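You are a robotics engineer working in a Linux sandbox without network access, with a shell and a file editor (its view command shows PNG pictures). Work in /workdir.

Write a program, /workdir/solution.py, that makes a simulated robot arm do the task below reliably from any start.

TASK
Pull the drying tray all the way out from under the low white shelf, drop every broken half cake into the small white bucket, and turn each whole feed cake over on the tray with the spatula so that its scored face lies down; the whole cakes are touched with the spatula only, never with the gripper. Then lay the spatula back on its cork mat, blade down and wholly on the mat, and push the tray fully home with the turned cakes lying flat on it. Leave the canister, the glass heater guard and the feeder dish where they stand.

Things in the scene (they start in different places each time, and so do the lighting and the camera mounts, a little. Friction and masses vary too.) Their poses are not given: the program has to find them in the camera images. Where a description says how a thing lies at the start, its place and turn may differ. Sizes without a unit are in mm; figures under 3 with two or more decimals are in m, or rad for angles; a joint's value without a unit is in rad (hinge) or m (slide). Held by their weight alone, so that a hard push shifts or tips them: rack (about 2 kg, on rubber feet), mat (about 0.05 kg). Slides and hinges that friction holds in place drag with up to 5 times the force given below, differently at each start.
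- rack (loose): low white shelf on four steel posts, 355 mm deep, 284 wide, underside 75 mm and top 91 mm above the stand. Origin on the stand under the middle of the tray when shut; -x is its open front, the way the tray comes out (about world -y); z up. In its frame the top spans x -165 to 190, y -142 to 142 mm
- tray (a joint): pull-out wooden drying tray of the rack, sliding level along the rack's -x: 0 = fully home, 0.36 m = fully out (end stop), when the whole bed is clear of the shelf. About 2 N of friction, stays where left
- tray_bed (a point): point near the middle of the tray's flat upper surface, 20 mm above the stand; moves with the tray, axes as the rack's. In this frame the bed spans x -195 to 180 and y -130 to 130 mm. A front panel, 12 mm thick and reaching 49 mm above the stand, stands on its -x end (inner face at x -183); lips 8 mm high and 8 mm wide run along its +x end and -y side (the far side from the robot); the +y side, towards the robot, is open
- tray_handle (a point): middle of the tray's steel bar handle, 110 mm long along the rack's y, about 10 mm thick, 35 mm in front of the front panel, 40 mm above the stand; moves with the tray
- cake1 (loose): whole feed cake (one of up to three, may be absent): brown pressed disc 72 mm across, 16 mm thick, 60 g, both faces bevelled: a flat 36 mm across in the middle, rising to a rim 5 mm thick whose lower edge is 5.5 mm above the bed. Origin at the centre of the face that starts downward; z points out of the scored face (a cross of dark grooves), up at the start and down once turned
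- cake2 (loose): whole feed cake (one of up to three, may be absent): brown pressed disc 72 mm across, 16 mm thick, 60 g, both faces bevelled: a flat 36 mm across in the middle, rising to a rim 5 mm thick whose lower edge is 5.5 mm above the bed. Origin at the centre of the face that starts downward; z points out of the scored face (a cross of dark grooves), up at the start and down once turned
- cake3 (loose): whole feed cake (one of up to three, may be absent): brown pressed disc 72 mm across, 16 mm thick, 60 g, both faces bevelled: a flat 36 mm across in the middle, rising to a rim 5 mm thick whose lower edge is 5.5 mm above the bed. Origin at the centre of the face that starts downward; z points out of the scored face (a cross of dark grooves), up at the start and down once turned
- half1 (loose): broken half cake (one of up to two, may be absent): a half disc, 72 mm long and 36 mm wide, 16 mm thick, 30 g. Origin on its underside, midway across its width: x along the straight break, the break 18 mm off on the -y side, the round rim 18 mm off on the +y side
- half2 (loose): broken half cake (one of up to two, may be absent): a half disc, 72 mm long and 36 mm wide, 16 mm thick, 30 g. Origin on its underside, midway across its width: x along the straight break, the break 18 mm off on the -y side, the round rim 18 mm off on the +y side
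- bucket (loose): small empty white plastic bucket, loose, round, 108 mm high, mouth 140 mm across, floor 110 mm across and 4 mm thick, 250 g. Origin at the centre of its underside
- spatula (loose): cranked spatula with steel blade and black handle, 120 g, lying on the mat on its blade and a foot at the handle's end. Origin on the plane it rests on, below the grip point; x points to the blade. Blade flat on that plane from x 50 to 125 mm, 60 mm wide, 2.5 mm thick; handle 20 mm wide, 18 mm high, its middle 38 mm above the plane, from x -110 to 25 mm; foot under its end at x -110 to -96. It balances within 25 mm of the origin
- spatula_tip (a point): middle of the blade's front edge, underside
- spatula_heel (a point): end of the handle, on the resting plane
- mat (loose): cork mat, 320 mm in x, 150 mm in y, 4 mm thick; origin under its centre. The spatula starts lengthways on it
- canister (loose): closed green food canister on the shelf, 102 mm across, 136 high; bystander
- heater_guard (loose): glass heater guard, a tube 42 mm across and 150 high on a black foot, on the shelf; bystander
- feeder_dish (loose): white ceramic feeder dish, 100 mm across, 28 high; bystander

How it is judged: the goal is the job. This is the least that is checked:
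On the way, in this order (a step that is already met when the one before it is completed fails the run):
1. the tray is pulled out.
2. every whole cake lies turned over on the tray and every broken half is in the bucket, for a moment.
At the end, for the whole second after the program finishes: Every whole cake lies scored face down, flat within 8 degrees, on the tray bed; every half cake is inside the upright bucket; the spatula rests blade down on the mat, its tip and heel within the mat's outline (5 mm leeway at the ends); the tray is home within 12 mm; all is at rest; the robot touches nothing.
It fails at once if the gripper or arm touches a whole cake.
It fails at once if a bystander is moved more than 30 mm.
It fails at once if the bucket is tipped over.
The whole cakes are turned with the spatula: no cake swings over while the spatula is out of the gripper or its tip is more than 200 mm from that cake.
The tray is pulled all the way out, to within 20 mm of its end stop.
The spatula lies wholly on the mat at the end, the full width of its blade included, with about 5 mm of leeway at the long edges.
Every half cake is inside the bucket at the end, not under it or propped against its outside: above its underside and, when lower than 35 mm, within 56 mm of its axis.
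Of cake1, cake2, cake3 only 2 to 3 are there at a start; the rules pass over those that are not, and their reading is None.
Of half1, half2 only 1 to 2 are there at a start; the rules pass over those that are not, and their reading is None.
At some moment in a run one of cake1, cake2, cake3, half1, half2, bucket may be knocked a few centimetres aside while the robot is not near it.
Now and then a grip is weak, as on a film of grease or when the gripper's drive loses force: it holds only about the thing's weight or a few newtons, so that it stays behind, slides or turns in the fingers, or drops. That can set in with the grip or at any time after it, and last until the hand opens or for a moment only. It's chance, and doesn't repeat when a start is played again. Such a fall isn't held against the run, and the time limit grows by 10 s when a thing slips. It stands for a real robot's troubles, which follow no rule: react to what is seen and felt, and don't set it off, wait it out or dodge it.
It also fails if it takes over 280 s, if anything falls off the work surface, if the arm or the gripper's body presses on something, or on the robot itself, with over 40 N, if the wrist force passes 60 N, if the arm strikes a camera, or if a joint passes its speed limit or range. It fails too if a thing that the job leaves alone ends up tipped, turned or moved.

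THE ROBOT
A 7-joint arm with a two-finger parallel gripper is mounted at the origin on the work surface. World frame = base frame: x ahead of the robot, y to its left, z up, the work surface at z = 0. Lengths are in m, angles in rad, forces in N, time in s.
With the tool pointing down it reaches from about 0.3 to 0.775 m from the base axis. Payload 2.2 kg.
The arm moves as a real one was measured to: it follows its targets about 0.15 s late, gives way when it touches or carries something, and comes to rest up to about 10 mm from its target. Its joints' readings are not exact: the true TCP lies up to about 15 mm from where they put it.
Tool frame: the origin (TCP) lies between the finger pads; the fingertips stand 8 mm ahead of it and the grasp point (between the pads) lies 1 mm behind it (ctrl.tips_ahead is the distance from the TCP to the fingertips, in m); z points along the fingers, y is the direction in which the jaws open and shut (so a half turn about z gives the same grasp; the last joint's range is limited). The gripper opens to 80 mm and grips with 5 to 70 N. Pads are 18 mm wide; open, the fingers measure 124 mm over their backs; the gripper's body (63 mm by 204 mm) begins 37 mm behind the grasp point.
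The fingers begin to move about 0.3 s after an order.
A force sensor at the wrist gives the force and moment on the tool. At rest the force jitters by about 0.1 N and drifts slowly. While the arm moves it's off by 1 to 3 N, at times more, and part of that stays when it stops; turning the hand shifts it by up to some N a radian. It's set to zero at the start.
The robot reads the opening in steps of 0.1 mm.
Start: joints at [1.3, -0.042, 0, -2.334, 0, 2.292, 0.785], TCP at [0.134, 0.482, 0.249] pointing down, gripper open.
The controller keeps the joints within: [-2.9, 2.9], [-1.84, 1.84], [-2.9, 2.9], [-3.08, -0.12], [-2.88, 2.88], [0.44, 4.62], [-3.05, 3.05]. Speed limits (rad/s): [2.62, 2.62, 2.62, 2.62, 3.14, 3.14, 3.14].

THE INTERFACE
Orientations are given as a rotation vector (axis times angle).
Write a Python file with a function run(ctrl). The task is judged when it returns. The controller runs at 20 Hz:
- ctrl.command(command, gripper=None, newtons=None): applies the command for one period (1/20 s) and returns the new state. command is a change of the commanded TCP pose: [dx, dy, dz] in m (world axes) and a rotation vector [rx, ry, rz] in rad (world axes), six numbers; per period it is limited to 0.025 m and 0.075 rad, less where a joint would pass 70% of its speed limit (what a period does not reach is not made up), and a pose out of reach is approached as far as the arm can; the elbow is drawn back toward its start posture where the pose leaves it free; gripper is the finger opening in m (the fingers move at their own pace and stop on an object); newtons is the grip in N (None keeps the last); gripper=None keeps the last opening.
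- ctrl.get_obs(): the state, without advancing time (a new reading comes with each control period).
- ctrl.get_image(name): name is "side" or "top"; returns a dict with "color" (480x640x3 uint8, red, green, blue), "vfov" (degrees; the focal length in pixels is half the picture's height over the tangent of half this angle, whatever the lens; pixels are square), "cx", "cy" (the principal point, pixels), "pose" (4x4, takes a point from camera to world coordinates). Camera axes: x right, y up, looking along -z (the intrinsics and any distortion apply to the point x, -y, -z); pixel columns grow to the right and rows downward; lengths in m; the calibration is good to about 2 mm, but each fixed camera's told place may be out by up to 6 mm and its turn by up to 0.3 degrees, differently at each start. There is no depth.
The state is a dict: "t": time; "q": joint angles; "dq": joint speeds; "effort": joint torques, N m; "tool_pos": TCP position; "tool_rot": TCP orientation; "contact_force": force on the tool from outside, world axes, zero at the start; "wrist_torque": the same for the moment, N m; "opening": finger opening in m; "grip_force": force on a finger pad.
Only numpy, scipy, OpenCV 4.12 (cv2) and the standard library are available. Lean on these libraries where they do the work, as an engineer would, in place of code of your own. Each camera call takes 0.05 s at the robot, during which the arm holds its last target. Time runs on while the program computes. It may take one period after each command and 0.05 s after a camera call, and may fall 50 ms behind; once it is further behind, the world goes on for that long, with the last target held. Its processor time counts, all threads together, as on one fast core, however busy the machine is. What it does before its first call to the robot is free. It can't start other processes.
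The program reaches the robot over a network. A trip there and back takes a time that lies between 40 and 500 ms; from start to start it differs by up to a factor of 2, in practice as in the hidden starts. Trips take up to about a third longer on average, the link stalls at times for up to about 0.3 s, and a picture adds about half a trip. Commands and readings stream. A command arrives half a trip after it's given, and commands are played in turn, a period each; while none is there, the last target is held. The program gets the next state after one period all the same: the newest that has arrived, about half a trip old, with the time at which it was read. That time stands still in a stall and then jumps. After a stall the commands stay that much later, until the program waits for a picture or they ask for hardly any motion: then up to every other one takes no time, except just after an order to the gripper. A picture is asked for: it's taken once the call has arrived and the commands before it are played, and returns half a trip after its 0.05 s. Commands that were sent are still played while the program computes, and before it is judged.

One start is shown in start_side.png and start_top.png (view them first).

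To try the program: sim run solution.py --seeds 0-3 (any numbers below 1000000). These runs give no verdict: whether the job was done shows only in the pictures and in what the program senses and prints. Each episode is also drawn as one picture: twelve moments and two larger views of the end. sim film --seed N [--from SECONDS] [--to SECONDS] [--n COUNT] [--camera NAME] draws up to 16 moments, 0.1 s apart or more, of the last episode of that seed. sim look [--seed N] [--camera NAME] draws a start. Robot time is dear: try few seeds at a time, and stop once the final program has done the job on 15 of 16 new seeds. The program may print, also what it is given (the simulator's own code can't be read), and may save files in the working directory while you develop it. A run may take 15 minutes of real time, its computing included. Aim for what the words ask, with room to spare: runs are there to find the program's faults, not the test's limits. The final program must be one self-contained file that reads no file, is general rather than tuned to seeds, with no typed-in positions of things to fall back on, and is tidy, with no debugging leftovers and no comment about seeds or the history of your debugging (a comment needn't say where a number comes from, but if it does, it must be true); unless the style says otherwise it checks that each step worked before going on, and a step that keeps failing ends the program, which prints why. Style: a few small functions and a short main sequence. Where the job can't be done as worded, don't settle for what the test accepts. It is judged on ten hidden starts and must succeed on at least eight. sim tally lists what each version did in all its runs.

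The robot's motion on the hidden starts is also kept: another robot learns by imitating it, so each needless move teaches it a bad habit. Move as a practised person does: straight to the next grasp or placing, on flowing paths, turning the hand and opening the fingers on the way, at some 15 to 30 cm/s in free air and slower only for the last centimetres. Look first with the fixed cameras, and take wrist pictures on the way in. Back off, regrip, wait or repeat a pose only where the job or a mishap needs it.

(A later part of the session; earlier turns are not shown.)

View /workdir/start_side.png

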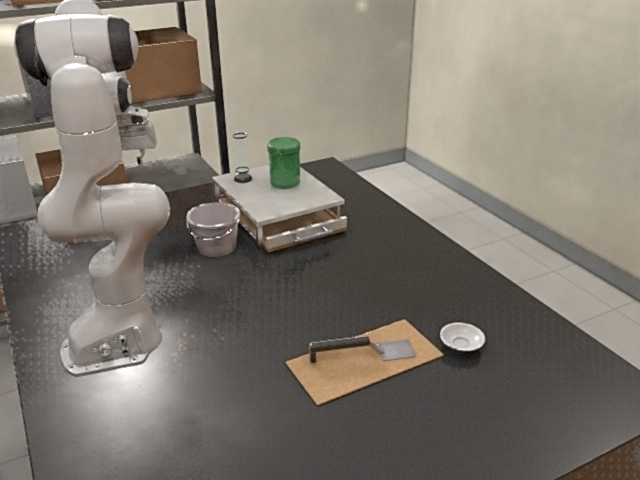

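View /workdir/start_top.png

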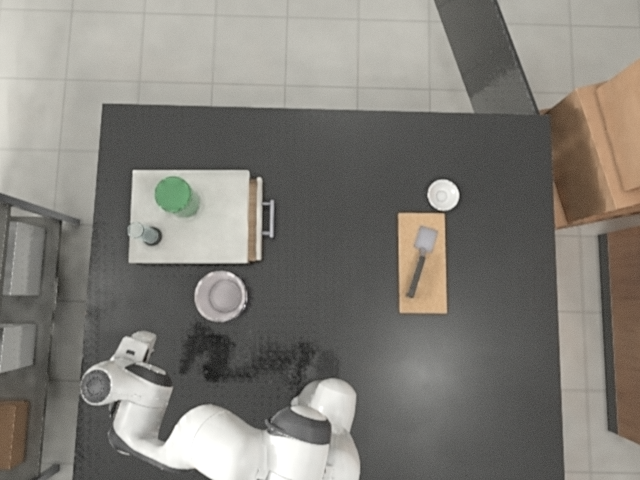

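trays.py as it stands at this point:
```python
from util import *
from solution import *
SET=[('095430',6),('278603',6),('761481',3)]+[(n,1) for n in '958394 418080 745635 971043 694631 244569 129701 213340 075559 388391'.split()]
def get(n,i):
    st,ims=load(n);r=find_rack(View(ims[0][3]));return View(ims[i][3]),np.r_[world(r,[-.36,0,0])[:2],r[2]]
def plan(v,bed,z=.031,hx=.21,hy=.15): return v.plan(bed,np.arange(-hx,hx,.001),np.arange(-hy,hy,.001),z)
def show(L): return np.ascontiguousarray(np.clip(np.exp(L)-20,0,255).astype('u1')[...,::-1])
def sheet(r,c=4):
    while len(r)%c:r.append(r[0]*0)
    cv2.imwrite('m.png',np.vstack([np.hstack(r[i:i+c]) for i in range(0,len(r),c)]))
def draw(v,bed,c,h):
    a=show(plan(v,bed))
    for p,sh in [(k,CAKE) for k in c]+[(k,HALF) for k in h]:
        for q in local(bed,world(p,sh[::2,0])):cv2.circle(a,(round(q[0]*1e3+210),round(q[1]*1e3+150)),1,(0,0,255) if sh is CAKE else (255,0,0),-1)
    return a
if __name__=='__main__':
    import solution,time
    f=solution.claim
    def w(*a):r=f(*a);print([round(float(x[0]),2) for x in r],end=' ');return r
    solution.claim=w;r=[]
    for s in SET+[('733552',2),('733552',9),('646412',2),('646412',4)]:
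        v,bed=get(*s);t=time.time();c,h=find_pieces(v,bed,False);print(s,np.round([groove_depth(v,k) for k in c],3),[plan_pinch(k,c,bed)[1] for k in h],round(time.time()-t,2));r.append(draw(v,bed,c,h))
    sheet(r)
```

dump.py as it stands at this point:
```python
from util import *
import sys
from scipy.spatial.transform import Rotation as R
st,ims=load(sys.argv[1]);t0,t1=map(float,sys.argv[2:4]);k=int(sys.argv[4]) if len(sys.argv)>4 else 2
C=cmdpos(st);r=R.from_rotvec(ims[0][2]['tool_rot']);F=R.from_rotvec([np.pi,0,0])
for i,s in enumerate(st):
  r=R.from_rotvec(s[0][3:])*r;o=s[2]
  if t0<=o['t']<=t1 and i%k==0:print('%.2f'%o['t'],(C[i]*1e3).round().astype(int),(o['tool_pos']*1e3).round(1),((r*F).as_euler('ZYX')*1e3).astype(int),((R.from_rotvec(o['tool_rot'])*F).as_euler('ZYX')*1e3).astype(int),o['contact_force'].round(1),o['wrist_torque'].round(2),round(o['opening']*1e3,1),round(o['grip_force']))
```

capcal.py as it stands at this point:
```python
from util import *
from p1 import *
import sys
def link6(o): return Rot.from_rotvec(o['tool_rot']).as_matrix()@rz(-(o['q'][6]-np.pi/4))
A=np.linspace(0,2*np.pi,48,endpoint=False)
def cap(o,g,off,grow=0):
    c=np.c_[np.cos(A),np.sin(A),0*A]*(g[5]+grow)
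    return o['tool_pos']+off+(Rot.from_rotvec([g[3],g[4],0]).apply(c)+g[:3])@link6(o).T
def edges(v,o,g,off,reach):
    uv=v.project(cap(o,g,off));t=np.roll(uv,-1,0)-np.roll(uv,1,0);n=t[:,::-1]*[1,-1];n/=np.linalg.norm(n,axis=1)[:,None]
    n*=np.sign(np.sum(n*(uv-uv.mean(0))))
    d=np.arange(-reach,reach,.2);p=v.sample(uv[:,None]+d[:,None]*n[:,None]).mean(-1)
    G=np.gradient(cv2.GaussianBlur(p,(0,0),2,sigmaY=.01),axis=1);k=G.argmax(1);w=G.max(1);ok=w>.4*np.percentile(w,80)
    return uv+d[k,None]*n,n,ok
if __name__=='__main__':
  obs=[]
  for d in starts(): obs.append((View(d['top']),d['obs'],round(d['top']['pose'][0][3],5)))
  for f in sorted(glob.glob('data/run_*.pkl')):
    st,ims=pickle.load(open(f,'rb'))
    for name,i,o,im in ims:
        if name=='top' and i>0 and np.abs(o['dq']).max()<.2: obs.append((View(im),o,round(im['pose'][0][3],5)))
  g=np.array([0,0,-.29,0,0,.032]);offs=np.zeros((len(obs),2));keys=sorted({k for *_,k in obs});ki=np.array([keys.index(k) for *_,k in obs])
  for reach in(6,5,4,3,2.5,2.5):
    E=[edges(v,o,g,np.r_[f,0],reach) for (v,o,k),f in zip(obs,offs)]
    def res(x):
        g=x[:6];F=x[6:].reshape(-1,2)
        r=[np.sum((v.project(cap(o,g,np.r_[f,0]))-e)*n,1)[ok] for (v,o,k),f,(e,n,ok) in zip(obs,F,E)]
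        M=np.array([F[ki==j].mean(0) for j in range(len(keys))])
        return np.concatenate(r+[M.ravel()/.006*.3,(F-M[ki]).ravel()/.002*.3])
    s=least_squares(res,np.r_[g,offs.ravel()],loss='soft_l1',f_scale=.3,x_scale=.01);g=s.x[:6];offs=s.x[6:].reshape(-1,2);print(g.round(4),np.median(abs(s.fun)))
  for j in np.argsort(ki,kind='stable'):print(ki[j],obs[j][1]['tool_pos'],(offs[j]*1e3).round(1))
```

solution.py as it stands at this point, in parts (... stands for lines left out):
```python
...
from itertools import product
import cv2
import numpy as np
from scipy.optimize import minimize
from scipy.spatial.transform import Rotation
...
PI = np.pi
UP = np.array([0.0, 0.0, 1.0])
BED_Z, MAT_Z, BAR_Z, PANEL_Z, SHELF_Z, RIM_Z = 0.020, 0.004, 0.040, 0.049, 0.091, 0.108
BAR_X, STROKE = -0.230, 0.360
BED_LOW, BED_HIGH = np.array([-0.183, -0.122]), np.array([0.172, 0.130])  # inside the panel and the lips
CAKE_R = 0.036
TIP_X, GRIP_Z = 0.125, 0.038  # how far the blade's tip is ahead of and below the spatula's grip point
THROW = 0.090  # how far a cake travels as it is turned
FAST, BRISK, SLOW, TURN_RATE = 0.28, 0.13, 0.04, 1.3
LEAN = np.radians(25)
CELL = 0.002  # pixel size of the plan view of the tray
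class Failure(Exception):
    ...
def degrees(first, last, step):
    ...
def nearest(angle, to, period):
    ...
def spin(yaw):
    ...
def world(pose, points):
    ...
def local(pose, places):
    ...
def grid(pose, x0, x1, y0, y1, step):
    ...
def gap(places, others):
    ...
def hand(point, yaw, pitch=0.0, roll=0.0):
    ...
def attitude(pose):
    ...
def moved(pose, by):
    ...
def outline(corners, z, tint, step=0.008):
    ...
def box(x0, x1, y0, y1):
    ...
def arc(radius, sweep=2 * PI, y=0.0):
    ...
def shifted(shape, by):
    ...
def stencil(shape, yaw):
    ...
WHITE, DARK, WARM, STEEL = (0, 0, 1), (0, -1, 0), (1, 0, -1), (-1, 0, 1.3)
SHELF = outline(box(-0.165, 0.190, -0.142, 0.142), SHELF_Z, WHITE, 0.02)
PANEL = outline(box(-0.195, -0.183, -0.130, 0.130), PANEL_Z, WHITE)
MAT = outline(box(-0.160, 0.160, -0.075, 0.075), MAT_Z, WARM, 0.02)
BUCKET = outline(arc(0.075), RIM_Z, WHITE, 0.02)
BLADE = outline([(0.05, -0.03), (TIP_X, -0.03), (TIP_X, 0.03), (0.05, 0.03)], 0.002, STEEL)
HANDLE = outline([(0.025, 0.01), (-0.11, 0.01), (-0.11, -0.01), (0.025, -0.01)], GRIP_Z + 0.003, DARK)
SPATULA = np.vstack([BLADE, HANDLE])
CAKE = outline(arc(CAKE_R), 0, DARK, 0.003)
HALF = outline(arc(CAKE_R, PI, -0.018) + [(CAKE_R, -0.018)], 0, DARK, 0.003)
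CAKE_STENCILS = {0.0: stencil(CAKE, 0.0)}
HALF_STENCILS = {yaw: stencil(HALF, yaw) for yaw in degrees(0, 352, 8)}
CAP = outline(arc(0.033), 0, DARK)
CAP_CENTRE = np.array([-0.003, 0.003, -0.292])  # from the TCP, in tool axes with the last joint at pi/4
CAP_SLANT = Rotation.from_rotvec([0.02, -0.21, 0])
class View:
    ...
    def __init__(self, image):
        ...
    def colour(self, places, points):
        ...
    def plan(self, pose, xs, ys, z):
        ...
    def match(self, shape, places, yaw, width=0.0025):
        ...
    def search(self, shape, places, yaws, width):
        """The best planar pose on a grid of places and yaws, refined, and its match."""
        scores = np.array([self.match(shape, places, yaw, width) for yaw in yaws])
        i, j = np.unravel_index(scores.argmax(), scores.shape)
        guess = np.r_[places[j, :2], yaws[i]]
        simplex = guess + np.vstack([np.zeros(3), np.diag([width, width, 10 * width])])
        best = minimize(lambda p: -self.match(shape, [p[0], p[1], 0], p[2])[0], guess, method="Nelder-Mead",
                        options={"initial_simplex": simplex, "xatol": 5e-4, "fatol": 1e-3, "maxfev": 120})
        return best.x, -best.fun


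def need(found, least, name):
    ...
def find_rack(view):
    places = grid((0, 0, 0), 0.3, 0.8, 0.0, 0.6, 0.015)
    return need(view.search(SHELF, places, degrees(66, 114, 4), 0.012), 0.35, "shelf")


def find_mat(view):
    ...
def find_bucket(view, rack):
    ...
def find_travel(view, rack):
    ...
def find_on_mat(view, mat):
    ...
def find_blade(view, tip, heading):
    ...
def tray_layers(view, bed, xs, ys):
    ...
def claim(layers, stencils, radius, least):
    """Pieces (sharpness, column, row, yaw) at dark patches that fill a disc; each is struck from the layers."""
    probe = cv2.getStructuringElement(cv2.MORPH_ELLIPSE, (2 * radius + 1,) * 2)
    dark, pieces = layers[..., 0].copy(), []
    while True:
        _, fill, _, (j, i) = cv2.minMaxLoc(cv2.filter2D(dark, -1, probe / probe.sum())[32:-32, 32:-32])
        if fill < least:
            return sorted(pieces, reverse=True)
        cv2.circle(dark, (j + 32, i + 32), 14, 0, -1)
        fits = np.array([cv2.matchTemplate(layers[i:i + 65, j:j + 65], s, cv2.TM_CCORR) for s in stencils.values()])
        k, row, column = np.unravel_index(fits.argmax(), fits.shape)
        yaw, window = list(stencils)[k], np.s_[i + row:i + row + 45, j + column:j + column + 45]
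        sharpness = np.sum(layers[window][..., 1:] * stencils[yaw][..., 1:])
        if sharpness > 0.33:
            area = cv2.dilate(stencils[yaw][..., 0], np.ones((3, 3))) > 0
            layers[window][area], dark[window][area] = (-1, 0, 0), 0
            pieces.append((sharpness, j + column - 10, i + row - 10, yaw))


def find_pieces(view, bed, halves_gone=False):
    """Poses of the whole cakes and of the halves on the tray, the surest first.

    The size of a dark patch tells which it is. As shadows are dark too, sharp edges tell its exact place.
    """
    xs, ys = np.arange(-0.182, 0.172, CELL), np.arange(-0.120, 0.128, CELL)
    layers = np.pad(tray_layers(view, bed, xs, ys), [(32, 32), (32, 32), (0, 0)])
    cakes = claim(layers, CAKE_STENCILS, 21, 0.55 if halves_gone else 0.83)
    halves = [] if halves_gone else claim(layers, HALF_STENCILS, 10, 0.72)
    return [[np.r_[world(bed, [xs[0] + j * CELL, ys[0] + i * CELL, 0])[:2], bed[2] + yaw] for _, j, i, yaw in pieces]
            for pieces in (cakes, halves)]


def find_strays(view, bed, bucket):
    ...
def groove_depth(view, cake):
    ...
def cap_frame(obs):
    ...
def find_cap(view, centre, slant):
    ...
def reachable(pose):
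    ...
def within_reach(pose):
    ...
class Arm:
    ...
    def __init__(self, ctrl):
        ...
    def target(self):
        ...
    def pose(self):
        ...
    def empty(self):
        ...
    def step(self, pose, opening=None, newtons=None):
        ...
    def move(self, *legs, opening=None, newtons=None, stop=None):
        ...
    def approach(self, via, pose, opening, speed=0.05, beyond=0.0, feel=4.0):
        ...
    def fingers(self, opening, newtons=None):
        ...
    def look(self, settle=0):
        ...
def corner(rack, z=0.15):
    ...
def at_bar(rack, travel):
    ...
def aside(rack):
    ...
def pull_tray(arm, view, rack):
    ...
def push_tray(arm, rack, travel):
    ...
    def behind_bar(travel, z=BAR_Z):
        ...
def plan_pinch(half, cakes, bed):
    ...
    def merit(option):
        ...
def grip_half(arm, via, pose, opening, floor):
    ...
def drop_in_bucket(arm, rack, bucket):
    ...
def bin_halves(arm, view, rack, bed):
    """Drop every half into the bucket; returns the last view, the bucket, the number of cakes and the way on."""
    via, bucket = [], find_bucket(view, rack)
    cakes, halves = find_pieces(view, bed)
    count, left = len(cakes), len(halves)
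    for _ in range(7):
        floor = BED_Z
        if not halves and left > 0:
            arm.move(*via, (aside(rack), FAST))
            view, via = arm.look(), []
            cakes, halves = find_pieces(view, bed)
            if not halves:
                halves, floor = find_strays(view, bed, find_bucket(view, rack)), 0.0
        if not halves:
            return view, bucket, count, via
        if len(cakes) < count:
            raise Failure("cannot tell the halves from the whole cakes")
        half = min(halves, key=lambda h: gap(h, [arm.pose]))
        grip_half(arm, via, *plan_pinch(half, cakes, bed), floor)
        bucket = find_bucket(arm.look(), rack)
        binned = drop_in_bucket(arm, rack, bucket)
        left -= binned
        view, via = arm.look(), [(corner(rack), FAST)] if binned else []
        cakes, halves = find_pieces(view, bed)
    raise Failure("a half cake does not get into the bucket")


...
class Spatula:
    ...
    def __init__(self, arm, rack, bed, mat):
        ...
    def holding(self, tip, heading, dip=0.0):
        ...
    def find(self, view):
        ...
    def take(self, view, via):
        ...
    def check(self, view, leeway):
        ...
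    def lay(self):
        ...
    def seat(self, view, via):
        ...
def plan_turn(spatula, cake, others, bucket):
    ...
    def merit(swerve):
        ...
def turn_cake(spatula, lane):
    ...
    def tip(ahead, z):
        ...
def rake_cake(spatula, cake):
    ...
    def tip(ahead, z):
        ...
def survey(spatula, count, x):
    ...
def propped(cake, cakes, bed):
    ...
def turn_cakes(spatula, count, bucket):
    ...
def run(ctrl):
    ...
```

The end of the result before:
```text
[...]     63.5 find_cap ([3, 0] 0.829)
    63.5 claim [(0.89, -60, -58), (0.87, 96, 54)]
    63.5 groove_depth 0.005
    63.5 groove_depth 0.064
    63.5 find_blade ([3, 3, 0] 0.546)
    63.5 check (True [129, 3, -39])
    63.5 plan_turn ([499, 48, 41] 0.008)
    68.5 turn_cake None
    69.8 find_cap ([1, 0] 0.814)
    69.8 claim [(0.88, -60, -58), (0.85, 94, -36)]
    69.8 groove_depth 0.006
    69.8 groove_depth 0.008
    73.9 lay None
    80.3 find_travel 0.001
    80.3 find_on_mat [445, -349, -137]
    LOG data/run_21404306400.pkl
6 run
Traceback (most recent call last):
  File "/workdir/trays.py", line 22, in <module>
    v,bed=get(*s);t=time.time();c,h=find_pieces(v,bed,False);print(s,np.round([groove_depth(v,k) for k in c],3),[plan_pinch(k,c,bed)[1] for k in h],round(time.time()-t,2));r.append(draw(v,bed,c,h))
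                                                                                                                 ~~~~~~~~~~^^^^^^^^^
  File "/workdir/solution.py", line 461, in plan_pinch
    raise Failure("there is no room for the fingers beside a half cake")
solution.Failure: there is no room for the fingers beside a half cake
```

```bash
cd /workdir; python3 -c "
from trays import *
r=[]
for n,ix in [('445720',(6,7,10,11)),('590614',(6,7,8,9)),('689421',(6,7,8,11))]:
  st,ims=load(n);rack=find_rack(View(ims[0][3]));bed=np.r_[world(rack,[-.40,.07,0])[:2],rack[2]]
  r+=[show(plan(View(ims[i][3]),bed,.065,.23,.19)) for i in ix]
sheet(r)"; sim film --seed 7 --from 32 --to 40 --n 16 --camera side; python3 dump.py 590614 32 37.3 3;  python3 dump.py 445720 25 30.5 3
```

View /workdir/m.png

```text
picture: /workdir/pics/part_2_7.png
32.08 [321 -74 114] [321.5 -90.  105.8] [-42  66   0] [-47  26  -2] [-0.2 -0.5 -1.3] [-0.01 -0.06 -0.  ] 19.6 70
32.22 [320 -43 121] [321.6 -87.7 105.7] [-42 177   0] [-41  29  -3] [-1.1 -2.2 -1.3] [-0.2  -0.11  0.  ] 19.6 70
32.38 [320 -26 120] [320.8 -64.6 108.2] [-42 238   0] [-26 100   0] [-0.3 -2.  -0.7] [-0.1  -0.16  0.01] 19.6 70
32.52 [321 -25 110] [323.3 -34.  116. ] [-42 244   0] [-18 180  -6] [-0.2  3.  -2.6] [ 0.18 -0.4  -0.04] 19.6 70
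32.67 [322 -25 100] [321.4 -23.3 116.9] [-42 244   0] [-20 212 -10] [-0.2  0.4 -0.3] [ 0.09 -0.31 -0.02] 19.6 70
32.83 [324 -25  94] [316.4 -23.  109.1] [-42 244   0] [-23 236  -6] [-0.6 -0.7 -2.7] [-0.01 -0.35 -0.01] 19.6 70
32.98 [327 -25  90] [316.  -22.8 100.3] [-42 244   0] [-26 249  -1] [ 0.3  0.2 -1.7] [-0.02 -0.44 -0.01] 19.6 70
33.12 [330 -25  88] [319.1 -23.1  95.1] [-42 244   0] [-28 251   1] [-0.5 -0.6 -1.2] [-0.02 -0.45 -0.  ] 19.6 70
33.27 [334 -25  87] [322.4 -23.6  91.9] [-42 244   0] [-30 253   3] [-1.5 -0.5 -0.2] [-0.01  0.02 -0.02] 19.6 70
33.42 [340 -26  87] [323.1 -23.8  89.7] [-42 244   0] [-32 258   4] [-4.   0.1  0.7] [ 0.07  0.69 -0.02] 19.6 70
33.58 [346 -26  87] [324.4 -24.   88.3] [-42 244   0] [-33 261   5] [-7.4 -0.2  0.9] [0.08 1.57 0.01] 19.6 70
33.73 [351 -26  87] [325.6 -24.1  86.6] [-42 244   0] [-34 264   6] [-10.6  -0.7   0.5] [0.02 2.31 0.04] 19.6 70
33.87 [356 -26  88] [328.8 -24.9  85.6] [-42 244   0] [-36 264   7] [-11.8  -1.8   1. ] [-0.4   2.48  0.16] 19.6 70
34.02 [359 -26  94] [334.4 -26.3  85.7] [-42 244   0] [-39 263   8] [-11.9  -2.8   0.2] [-0.68  2.52  0.19] 19.6 70
34.17 [360 -26 103] [338.7 -27.3  87.3] [-42 244   0] [-41 265   8] [-11.4  -3.8   0.5] [-0.81  2.54  0.16] 19.6 70
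34.32 [363 -27 111] [342.3 -28.   90.5] [-42 244   0] [-43 272   8] [-11.3  -3.8   0.2] [-0.94  2.59  0.16] 19.6 70
34.48 [367 -27 120] [346.6 -28.3  95.5] [-42 244   0] [-43 276   7] [-9.7 -3.4 -1.7] [-0.72  2.13  0.16] 19.6 70
34.62 [374 -27 128] [354.3 -27.9 103.3] [-42 244   0] [-41 267   5] [-6.5 -2.4 -2.7] [-0.77  1.4   0.08] 19.6 70
34.77 [381 -27 135] [361.4 -27.8 111.8] [-42 244   0] [-39 261   4] [-5.2 -1.4 -2.7] [-0.52  1.24  0.11] 19.6 70
34.92 [389 -28 141] [368.7 -27.4 120.4] [-42 244   0] [-36 259   3] [-5.1 -0.8 -3.4] [-0.42  1.23  0.14] 19.6 70
35.07 [399 -28 144] [375.8 -27.4 127. ] [-42 244   0] [-35 258   2] [-5.4 -1.1 -3.4] [-0.35  1.22  0.14] 19.6 70
35.23 [408 -28 147] [386.8 -27.6 135.1] [-42 244   0] [-34 247   2] [-0.2 -1.9 -2.7] [-0.08 -0.42  0.01] 19.6 70
35.38 [418 -29 147] [402.7 -27.7 145.2] [-42 244   0] [-31 218   1] [ 1.5 -0.5 -1.1] [-0.05 -0.47  0.01] 19.6 70
35.52 [428 -29 146] [410.5 -27.9 149. ] [-42 244   0] [-31 212   1] [-0.6 -0.7 -1.4] [-0.03 -0.36 -0.01] 19.6 70
35.66 [437 -30 143] [418.1 -28.2 148.6] [-42 244   0] [-30 211   2] [-0.9  0.  -1. ] [-0.03 -0.37  0.01] 19.6 70
35.83 [444 -30 140] [428.7 -28.5 145.9] [-42 244   0] [-30 212   4] [-0.8  0.2 -1.9] [-0.04 -0.4   0.  ] 19.6 70
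35.98 [447 -30 138] [437.  -28.8 143. ] [-42 244   0] [-31 215   5] [-1.2 -0.5 -0.7] [-0.06 -0.22 -0.  ] 19.6 70
36.12 [445 -30 138] [442.8 -29.1 140.1] [-42 240   0] [-31 218   6] [-1.3 -0.9  1.3] [-0.07 -0.18 -0.01] 19.6 70
36.27 [425 -29 133] [444.7 -29.2 138.1] [-42 199   0] [-31 220   6] [-0.5 -0.8  0.9] [-0.08 -0.29 -0.  ] 19.6 70
36.42 [388 -28 124] [442.1 -29.2 136.2] [-42 122   0] [-31 224   6] [ 3.3 -0.2  3.1] [-0.02 -1.26 -0.02] 19.6 70
36.58 [351 -26 115] [424.  -29.  125.1] [-42  44   0] [-34 200   5] [ 2.1 -1.4  2.2] [-0.   -1.14 -0.02] 19.6 70
36.73 [331 -25 110] [383.6 -27.5 110. ] [-42   3   0] [-36 149   1] [ 0.  -0.6 -1.3] [-0.01 -0.31  0.  ] 19.6 70
36.88 [329 -25 110] [341.5 -25.7  99.4] [-42   0   0] [-38  93  -2] [-3.7 -0.9 -1.7] [-0.01  0.06 -0.01] 19.6 70
37.02 [329 -25 110] [326.4 -24.9 101.3] [-42   0   0] [-38  45  -5] [-1.3 -0.7 -1.1] [ 0.01  0.04 -0.01] 19.6 70
25.12 [ 327 -112  118] [ 318.8 -150.3  106.7] [-38  94   0] [-34  19  14] [ 0.4 -1.6 -0.4] [-0.19 -0.01 -0.  ] 19.6 70
25.27 [335 -76 124] [ 324.  -130.6  106.8] [-38 175   0] [-29  45  10] [ 0.9 -1.6 -1.6] [-0.18 -0.05  0.02] 19.6 70
25.42 [340 -51 125] [333.3 -93.5 112.1] [-38 232   0] [-21 108  12] [ 0.3  1.5 -0.6] [-0.03 -0.25 -0.01] 19.6 70
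25.57 [342 -46 117] [341.  -59.  120.3] [-38 244   0] [-16 175   5] [ 2.5  2.4 -1.3] [ 0.13 -0.4  -0.03] 19.6 70
25.72 [343 -46 106] [342.1 -43.6 123. ] [-38 244   0] [-19 208  -1] [2.  1.4 0. ] [ 0.13 -0.44 -0.04] 19.6 70
25.87 [344 -46  98] [337.9 -42.5 115.6] [-38 244   0] [-25 229   2] [ 1.1  0.1 -0.9] [-0.04 -0.42 -0.01] 19.6 70
26.02 [347 -46  95] [336.6 -42.5 105.9] [-38 244   0] [-29 247   8] [ 0.7 -0.3 -1.4] [-0.05 -0.45 -0.02] 19.6 70
26.17 [350 -46  92] [339.6 -43.   99.1] [-38 244   0] [-32 251  13] [-0.2 -0.2 -0.9] [-0.06 -0.49 -0.01] 19.6 70
26.32 [354 -46  90] [342.9 -43.7  95.6] [-38 244   0] [-33 252  14] [ 0.6 -0.2 -1.4] [-0.07 -0.49 -0.01] 19.6 70
26.47 [359 -47  90] [346.2 -43.8  93.8] [-38 244   0] [-34 251  14] [ 0.2 -0.3 -1.1] [-0.08 -0.38 -0.02] 19.6 70
26.62 [365 -47  90] [351.1 -43.8  93.6] [-38 244   0] [-34 248  14] [ 0.  -0.1 -0.7] [-0.08 -0.36 -0.02] 19.6 70
26.76 [371 -47  90] [356.9 -44.   93.8] [-38 244   0] [-34 243  14] [ 0.5 -0.4 -0.9] [-0.07 -0.43 -0.01] 19.6 70
26.92 [376 -47  90] [363.2 -44.1  93.2] [-38 244   0] [-34 240  14] [ 0.3  0.2 -0.1] [-0.06 -0.37 -0.02] 19.6 70
27.07 [379 -47  95] [369.3 -44.3  92.9] [-38 244   0] [-34 236  14] [ 1.1 -1.  -1.2] [-0.09 -0.41 -0.02] 19.6 70
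27.22 [381 -47 104] [375.1 -44.6  93.3] [-38 244   0] [-33 230  15] [ 0.3  0.3 -0.9] [-0.05 -0.37 -0.01] 19.6 70
27.37 [383 -47 112] [379.6 -45.   95.5] [-38 244   0] [-33 225  14] [ 0.2 -0.1 -2. ] [-0.06 -0.36 -0.01] 19.6 70
27.45 [387 -48 120] [381.7 -45.2  97.4] [-38 244   0] [-32 227  13] [ 0.8 -0.2 -1.8] [-0.06 -0.37 -0.  ] 19.6 70
27.67 [393 -48 129] [387.3 -46.  106.7] [-38 244   0] [-32 230  11] [ 0.6 -0.8 -0.5] [-0.07 -0.4   0.01] 19.6 70
27.82 [400 -48 136] [388.4 -46.1 111.5] [-38 244   0] [-31 229   9] [ 0.  -0.3 -2.4] [-0.05 -0.37 -0.02] 19.6 70
27.97 [408 -48 142] [392.  -46.4 117.2] [-38 244   0] [-31 229   8] [ 0.9  0.4 -1.1] [-0.05 -0.34 -0.01] 19.6 70
28.12 [417 -49 147] [399.2 -47.  126.2] [-38 244   0] [-30 226   6] [ 0.2 -0.  -1. ] [-0.05 -0.36 -0.02] 19.6 70
28.27 [426 -49 149] [406.7 -47.4 134. ] [-38 244   0] [-29 225   5] [ 0.3  0.7 -1.5] [-0.06 -0.36 -0.02] 19.6 70
28.42 [436 -50 150] [414.2 -47.8 140.9] [-38 244   0] [-28 222   4] [ 1.4 -0.7 -1.5] [-0.05 -0.38 -0.02] 19.6 70
28.57 [446 -50 150] [421.9 -48.1 147.6] [-38 244   0] [-27 217   3] [-0.1  0.3 -1.1] [-0.04 -0.38 -0.01] 19.6 70
28.70 [455 -50 148] [429.1 -48.1 151.5] [-38 244   0] [-27 213   3] [-0.8 -0.7 -1.3] [-0.05 -0.38 -0.02] 19.6 70
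28.87 [463 -51 144] [439.3 -48.3 151.8] [-38 244   0] [-27 211   4] [ 0.5 -0.5 -1. ] [-0.06 -0.38 -0.01] 19.6 70
29.01 [467 -51 142] [448.3 -48.6 149.5] [-38 244   0] [-27 212   5] [ 0.9 -0.1 -1.5] [-0.05 -0.42 -0.02] 19.6 70
29.17 [468 -51 141] [457.8 -48.8 145.6] [-38 243   0] [-27 214   7] [-0.3 -0.7 -1.2] [-0.07 -0.42 -0.  ] 19.6 70
29.30 [455 -50 139] [463.8 -49.  142. ] [-38 223   0] [-27 216   8] [ 0.5 -0.4 -1.3] [-0.05 -0.46 -0.01] 19.6 70
29.46 [420 -49 132] [466.6 -49.3 139.5] [-38 166   0] [-27 220   9] [ 0.7 -0.2 -1.3] [-0.06 -0.45  0.  ] 19.6 70
29.61 [379 -47 123] [464.4 -49.5 137.8] [-38  99   0] [-28 225   8] [ 2.  -0.5  0.1] [-0.05 -0.63 -0.03] 19.6 70
29.77 [340 -46 115] [442.  -49.4 125.5] [-38  36   0] [-32 233   8] [ 0.8  0.  -2.9] [-0.06 -0.63 -0.  ] 19.6 70
29.91 [320 -45 111] [405.4 -48.4 112.5] [-38   3   0] [-39 199   4] [ 0.3 -1.3  0.2] [-0.05 -0.43 -0.01] 19.6 70
30.07 [318 -45 110] [359.6 -46.2 104. ] [-38   0   0] [-45 134  -1] [-0.4 -1.3 -1. ] [-0.02 -0.22 -0.02] 19.6 70
30.21 [318 -45 110] [326.6 -44.4 100.8] [-38   0   0] [-45  78  -5] [-2.   0.5 -0.8] [-0.01  0.05 -0.01] 19.6 70
```

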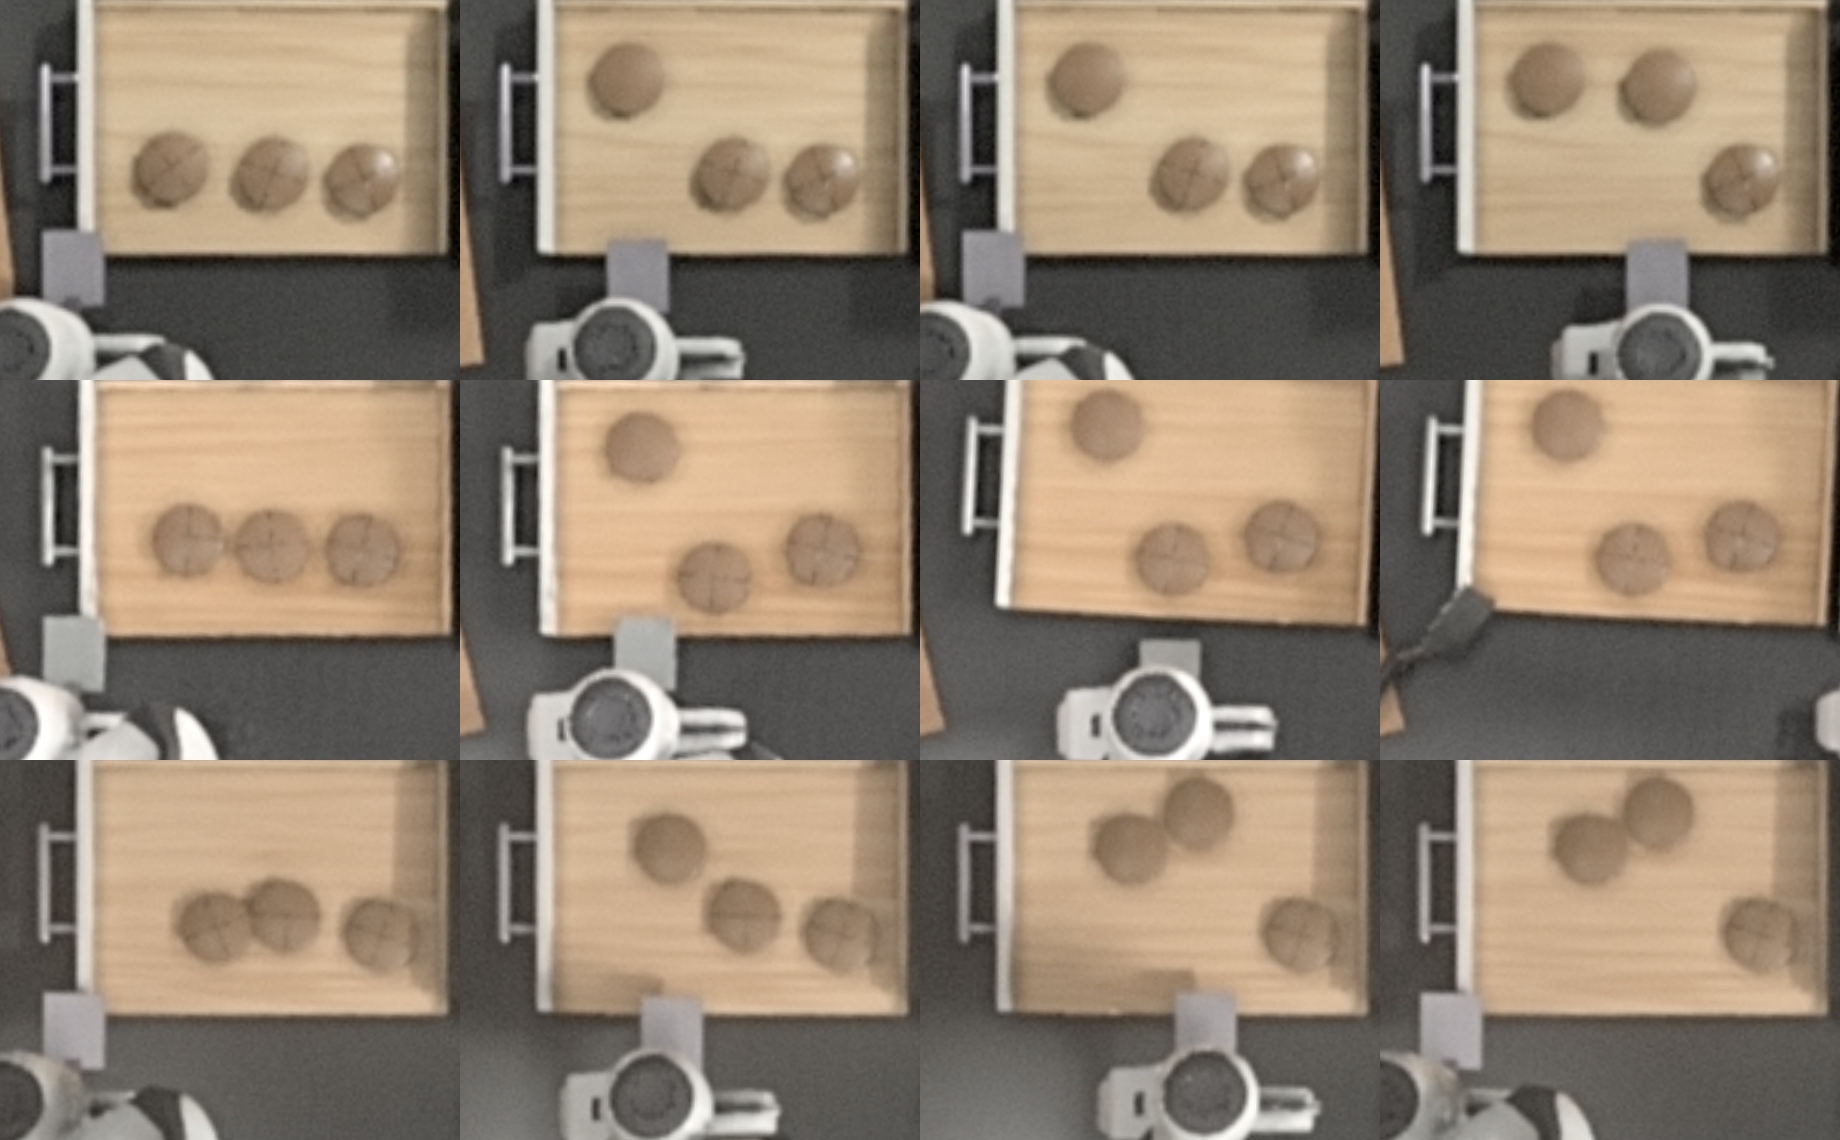

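```bash
cd /workdir; cat > t9.py <<'E'
from trays import *
import sys
F=Rotation.from_rotvec([PI,0,0])
for n in sys.argv[1:]:
    st,ims=load(n);print(n)
    for name,i,o,im in ims:
        if i<1 or not(.018<o['opening']<.021) or o['tool_pos'][2]<.08: continue
        v=View(im);out=[]
        for ob in(st[i-1][2],o):
            c,sl=cap_frame(ob);sh=find_cap(v,c-UP*.008,sl)[0];R=Rotation.from_rotvec(ob['tool_rot'])*F;e=R.as_euler('ZYX');sg=np.sign(np.cos(e[0]))
            p=ob['tool_pos']+np.r_[sh,-.008];t=p+R.apply([sg*.122,0,-.038]);seen,sc=find_blade(v,t,e[0]+PI*(sg<0))
            out.append('t %.2f pitch %d sh %s tip %s'%(ob['t'],e[1]*1e3*sg,(sh*1e3).round(),(R.inv().apply(seen-p)[:2]*1e3).round(1)))
        print('  ',*out,sep=' | ')
E
python3 t9.py 711235 388534 445720 689421 306400 646412
```

```text
711235
   | t 25.82 pitch 14 sh [ 3. -2.] tip [123.5  -3. ] | t 25.99 pitch 9 sh [ 5. -3.] tip [121.3  -2. ]
   | t 31.35 pitch 40 sh [ 1. -2.] tip [121.3  -2.7] | t 31.53 pitch 26 sh [ 5. -2.] tip [116.1  -1.5]
   | t 36.83 pitch 44 sh [ 0. -1.] tip [123.4  -3.5] | t 37.17 pitch 26 sh [ 4. -2.] tip [116.9  -1.4]
   | t 42.51 pitch 54 sh [-5. -1.] tip [123.3  -4. ] | t 42.70 pitch 28 sh [ 5. -1.] tip [113.1  -3.6]
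388534
   | t 26.29 pitch 32 sh [-2.  5.] tip [-110.8   -6. ] | t 26.51 pitch 30 sh [-2.  3.] tip [-110.6   -4.2]
   | t 40.44 pitch 27 sh [-5.  5.] tip [129.8  -1.1] | t 40.64 pitch 18 sh [-1.  3.] tip [126.1   1. ]
   | t 45.99 pitch 47 sh [-7.  4.] tip [131.   -2.3] | t 46.21 pitch 25 sh [-1.  3.] tip [123.5  -1.2]
   | t 51.55 pitch 69 sh [-21.   3.] tip [138.9  -2.2] | t 51.85 pitch 26 sh [-1.  3.] tip [123.5  -2.9]
   | t 57.14 pitch 90 sh [25. 24.] tip [88.1 -1.5] | t 57.48 pitch 27 sh [-2.  3.] tip [125.8  -5.3]
445720
   | t 24.57 pitch 28 sh [-2.  5.] tip [130.6  -4.5] | t 24.77 pitch 18 sh [2. 4.] tip [126.8  -4.4]
   | t 30.21 pitch 78 sh [-19.   5.] tip [129.   -1.9] | t 30.41 pitch 33 sh [6. 3.] tip [114.1  -1.5]
   | t 43.70 pitch 25 sh [0. 4.] tip [131.2  -5. ] | t 43.87 pitch 18 sh [2. 3.] tip [128.8  -3.1]
   | t 49.67 pitch 53 sh [-5.  3.] tip [125.2  -3.4] | t 49.83 pitch 29 sh [3. 4.] tip [116.8  -3.8]
   | t 63.34 pitch 24 sh [1. 4.] tip [127.8  -1.9] | t 63.51 pitch 18 sh [2. 3.] tip [126.1  -0.1]
   | t 69.56 pitch 67 sh [-15.   1.] tip [132.9  -5.4] | t 69.82 pitch 28 sh [2. 4.] tip [118.9  -7.7]
689421
   | t 26.36 pitch 20 sh [0. 0.] tip [119.1  -0.9] | t 26.58 pitch 16 sh [ 2. -1.] tip [118.3   0.1]
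   | t 32.12 pitch 59 sh [-11.   1.] tip [124.   -3.8] | t 32.33 pitch 28 sh [3. 0.] tip [112.5  -3.1]
   | t 37.73 pitch 91 sh [ -8. -19.] tip [103.9  15.7] | t 38.09 pitch 24 sh [1. 1.] tip [114.2  -3.8]
   | t 52.50 pitch 19 sh [-1.  3.] tip [116.9  -1. ] | t 52.69 pitch 17 sh [ 3. -2.] tip [116.6   0.9]
   | t 58.78 pitch 49 sh [-7. -1.] tip [117.9  -3.5] | t 58.99 pitch 27 sh [0. 1.] tip [110.1  -5.5]
306400
   | t 44.03 pitch 30 sh [1. 2.] tip [-116.3  -11.3] | t 44.26 pitch 26 sh [ 4. -1.] tip [-116.4   -1.8]
   | t 49.71 pitch 88 sh [-24.   3.] tip [-126.9   -0.3] | t 49.94 pitch 36 sh [ 8. -1.] tip [-109.2   -3.4]
   | t 63.28 pitch 20 sh [1. 1.] tip [130.6   2.4] | t 63.48 pitch 13 sh [4. 0.] tip [127.9   3. ]
   | t 69.58 pitch 57 sh [-6.  0.] tip [131.2  -3. ] | t 69.77 pitch 29 sh [5. 0.] tip [120.8  -1.5]
646412
   | t 34.16 pitch 35 sh [-7. 13.] tip [132.   -4.1] | t 34.36 pitch 19 sh [7. 5.] tip [124.7  -0.2]
   | t 39.71 pitch 109 sh [  5. -14.] tip [103.5  17.5] | t 39.99 pitch 33 sh [8. 5.] tip [119.1  -1.3]
   | t 45.63 pitch 47 sh [0. 6.] tip [129.9  -3.8] | t 45.78 pitch 27 sh [4. 7.] tip [122.8  -2.1]
   | t 51.27 pitch 81 sh [-20.   6.] tip [138.9  -8.1] | t 51.48 pitch 31 sh [6. 7.] tip [121.9  -3.6]
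```

```bash
cd /workdir; python3 dump.py 306400 24.6 26.7 4; python3 - <<'E'
s=open('solution.py').read()
def rep(a,b):
    global s
    assert s.count(a)==1,a
    s=s.replace(a,b)
rep('''        guess = np.r_[places[j, :2], yaws[i]]
        simplex = guess + np.vstack([np.zeros(3), np.diag([width, width, 10 * width])])
        best = minimize(lambda p: -self.match(shape, [p[0], p[1], 0], p[2])[0], guess, method="Nelder-Mead",
                        options={"initial_simplex": simplex, "xatol": 5e-4, "fatol": 1e-3, "maxfev": 120})
        return best.x, -best.fun
''','''        pose = np.r_[places[j, :2], yaws[i]]
        for blur in np.geomspace(width, 0.0025, 1 + round(width / 0.005)):
            simplex = pose + np.vstack([np.zeros(3), np.diag([blur, blur, 6 * blur])])
            best = minimize(lambda p: -self.match(shape, [p[0], p[1], 0], p[2], blur)[0], pose, method="Nelder-Mead",
                            options={"initial_simplex": simplex, "xatol": 4e-4, "fatol": 1e-3, "maxfev": 120})
            pose = best.x
        return pose, -best.fun
''')
rep("0.3, 0.8, 0.0, 0.6, 0.015)","0.35, 0.75, 0.1, 0.55, 0.01)")
rep("np.ones((3, 3))) > 0","np.ones((5, 5))) > 0")
open('solution.py','w').write(s)
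E
cat > t10.py <<'E'
from trays import *
import solution,time
src=open('solution.py').read().replace('sharpness > 0.33','sharpness > 0.1');g={};exec(src,g)
f=g['claim'];H=[]
def w(l,s,*a):
    r=f(l,s,*a)
    if len(s)>1:H.append([(round(float(x[0]),2),int(x[1]*2-182),int(x[2]*2-120)) for x in r])
    return r
g['claim']=w;seen=set()
for fn in sorted(glob.glob('data/run_*.pkl')):
    st,ims=pickle.load(open(fn,'rb'));v=View(ims[0][3]);t=time.time();r=find_rack(v);t=time.time()-t;bed=np.r_[world(r,[-.36,0,0])[:2],r[2]];H.clear()
    for name,i,o,im in ims[1:]:
        p=o['tool_pos']
        if name=='top' and p[2]>.1 and o['opening']>.025 and (p[1]>.2 or local(r,p)[0]<-.6):g['find_pieces'](View(im),bed)
    print(fn[-10:-4],r,round(v.match(SHELF,[*r[:2],0],r[2])[0],2),round(find_travel(v,r),3),round(t,2),H)
E
python3 t10.py
```

```text
24.77 [607  -6  38] [609.2  -4.3  36. ] [494   0   0] [491   3   3] [-0.5  0.6  2.6] [-0.03 -0.   -0.01] 36.2 1
24.96 [607  -6  57] [609.3  -4.3  36.1] [494   0   0] [491   3   3] [-0.2  0.7  1. ] [-0.02  0.   -0.01] 36.2 1
25.17 [602  -4  98] [613.   -4.2  44.1] [485   0   0] [493  -7  -2] [-0.1  0.7 -2.3] [-0.    0.04 -0.01] 35.8 1
25.36 [562   9 116] [618.   -3.2  82.9] [418   0   0] [493 -22  -7] [3.2 0.  0.7] [-0.05 -0.14  0.01] 4.0 0
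25.57 [551  13 120] [586.3   6.8 111.4] [399   0   0] [449  -9  11] [-0.2  0.1 -0.5] [-0.01  0.08 -0.01] 0.5 0
25.77 [507  28 132] [556.9  14.6 114.9] [324   0   0] [417  14  21] [ 0.9  0.2 -0.3] [-0.06 -0.08 -0.01] 0.8 0
25.97 [457  45 146] [524.5  26.2 119.1] [240   0   0] [357  30  24] [ 0.1 -0.   0.4] [-0.06 -0.14 -0.01] 17.8 0
26.06 [407  62 159] [502.8  35.9 125. ] [156   0   0] [323  35  23] [1.8 1.5 0.6] [-0.02 -0.11 -0.  ] 27.0 0
26.35 [360  78 172] [436.   57.9 148.5] [75  0  0] [223  33  15] [-1.9  2.8  0.5] [ 0.08  0.11 -0.  ] 49.5 0
26.57 [340  85 178] [404.6  65.7 153.7] [41  0  0] [159  37  11] [ 0.   2.  -1.4] [-0.08 -0.14 -0.  ] 50.0 0
670301 [0.635 0.37  1.642] 0.77 0.007 0.12 [[]]
113447 [0.534 0.325 1.49 ] 0.74 0.018 0.08 [[]]
278603 [0.55  0.264 1.583] 0.75 0.003 0.08 [[(0.77, 40, -58)]]
095430 [0.556 0.273 1.504] 0.75 0.013 0.08 [[(0.7, -44, -52)]]
073709 [0.556 0.273 1.504] 0.75 0.013 0.08 []
761481 [0.635 0.37  1.642] 0.77 0.007 0.07 [[(0.66, 36, -48)], [(0.64, 36, -48)], [(0.65, 36, -48)], [(0.72, 76, -32)], [(0.7, 76, -32)], [(0.76, 76, -36)]]
958394 [0.622 0.353 1.497] 0.78 0.013 0.08 [[(0.62, 60, -44)]]
418080 [0.574 0.401 1.532] 0.78 0.002 0.07 [[(0.62, -66, -38)]]
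745635 [0.61  0.356 1.555] 0.77 0.021 0.06 [[(0.73, 50, -52)]]
971043 [0.572 0.346 1.53 ] 0.77 0.007 0.09 [[(0.76, -46, -42)]]
694631 [0.542 0.314 1.611] 0.74 0.018 0.09 [[(0.77, -48, -48), (0.69, 40, -48)]]
129701 [0.632 0.289 1.51 ] 0.74 0.011 0.07 [[(0.72, 54, -54), (0.63, -50, -54)]]
244569 [0.573 0.416 1.614] 0.74 0.015 0.08 [[(0.79, -46, -50), (0.65, 52, -36)]]
213340 [0.498 0.251 1.497] 0.79 0.004 0.08 [[(0.78, 32, -42), (0.78, -62, -38)]]
075559 [0.528 0.359 1.517] 0.79 0.008 0.08 [[(0.68, -48, -52), (0.53, 42, -26)]]
388391 [0.62  0.368 1.53 ] 0.63 0.002 0.08 [[(0.74, 42, -42)]]
891159 [0.556 0.273 1.504] 0.75 0.013 0.08 [[(0.72, -46, -54)]]
741108 [0.635 0.37  1.642] 0.77 0.007 0.08 [[(0.69, 46, -58)], [(0.69, 48, -58)]]
289538 [0.635 0.37  1.642] 0.77 0.007 0.08 [[(0.63, 38, -48)], []]
624033 [0.556 0.273 1.504] 0.75 0.013 0.07 [[(0.71, -46, -54)], []]
733552 [0.498 0.251 1.497] 0.79 0.004 0.06 [[(0.81, -64, -46), (0.76, 26, -48), (0.29, 84, -22)], [(0.76, 26, -48)], [(0.26, 88, -32)]]
646412 [0.528 0.359 1.517] 0.79 0.008 0.08 [[(0.68, 50, -42), (0.68, -50, -54)], [(0.53, 58, -58)], []]
711235 [0.55  0.264 1.583] 0.75 0.003 0.06 [[(0.68, 40, -58)], []]
689421 [0.61  0.356 1.555] 0.77 0.021 0.06 [[(0.74, 42, -58)], [], []]
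388534 [0.622 0.353 1.497] 0.78 0.013 0.06 [[(0.74, 72, -48)], [], []]
445720 [0.574 0.401 1.532] 0.78 0.002 0.06 [[(0.72, -66, -48)], [], [], []]
590614 [0.572 0.346 1.53 ] 0.77 0.007 0.06 [[(0.71, -54, -52)], [], [], [(0.49, -78, 104), (0.45, -98, -50)], [(0.55, -90, 98), (0.39, -94, -46)], [(0.56, -92, 98), (0.41, -94, -46)]]
306400 [0.542 0.314 1.611] 0.74 0.018 0.06 [[(0.76, -48, -50), (0.62, 42, -56)], [(0.62, 38, -54)], [], []]
```

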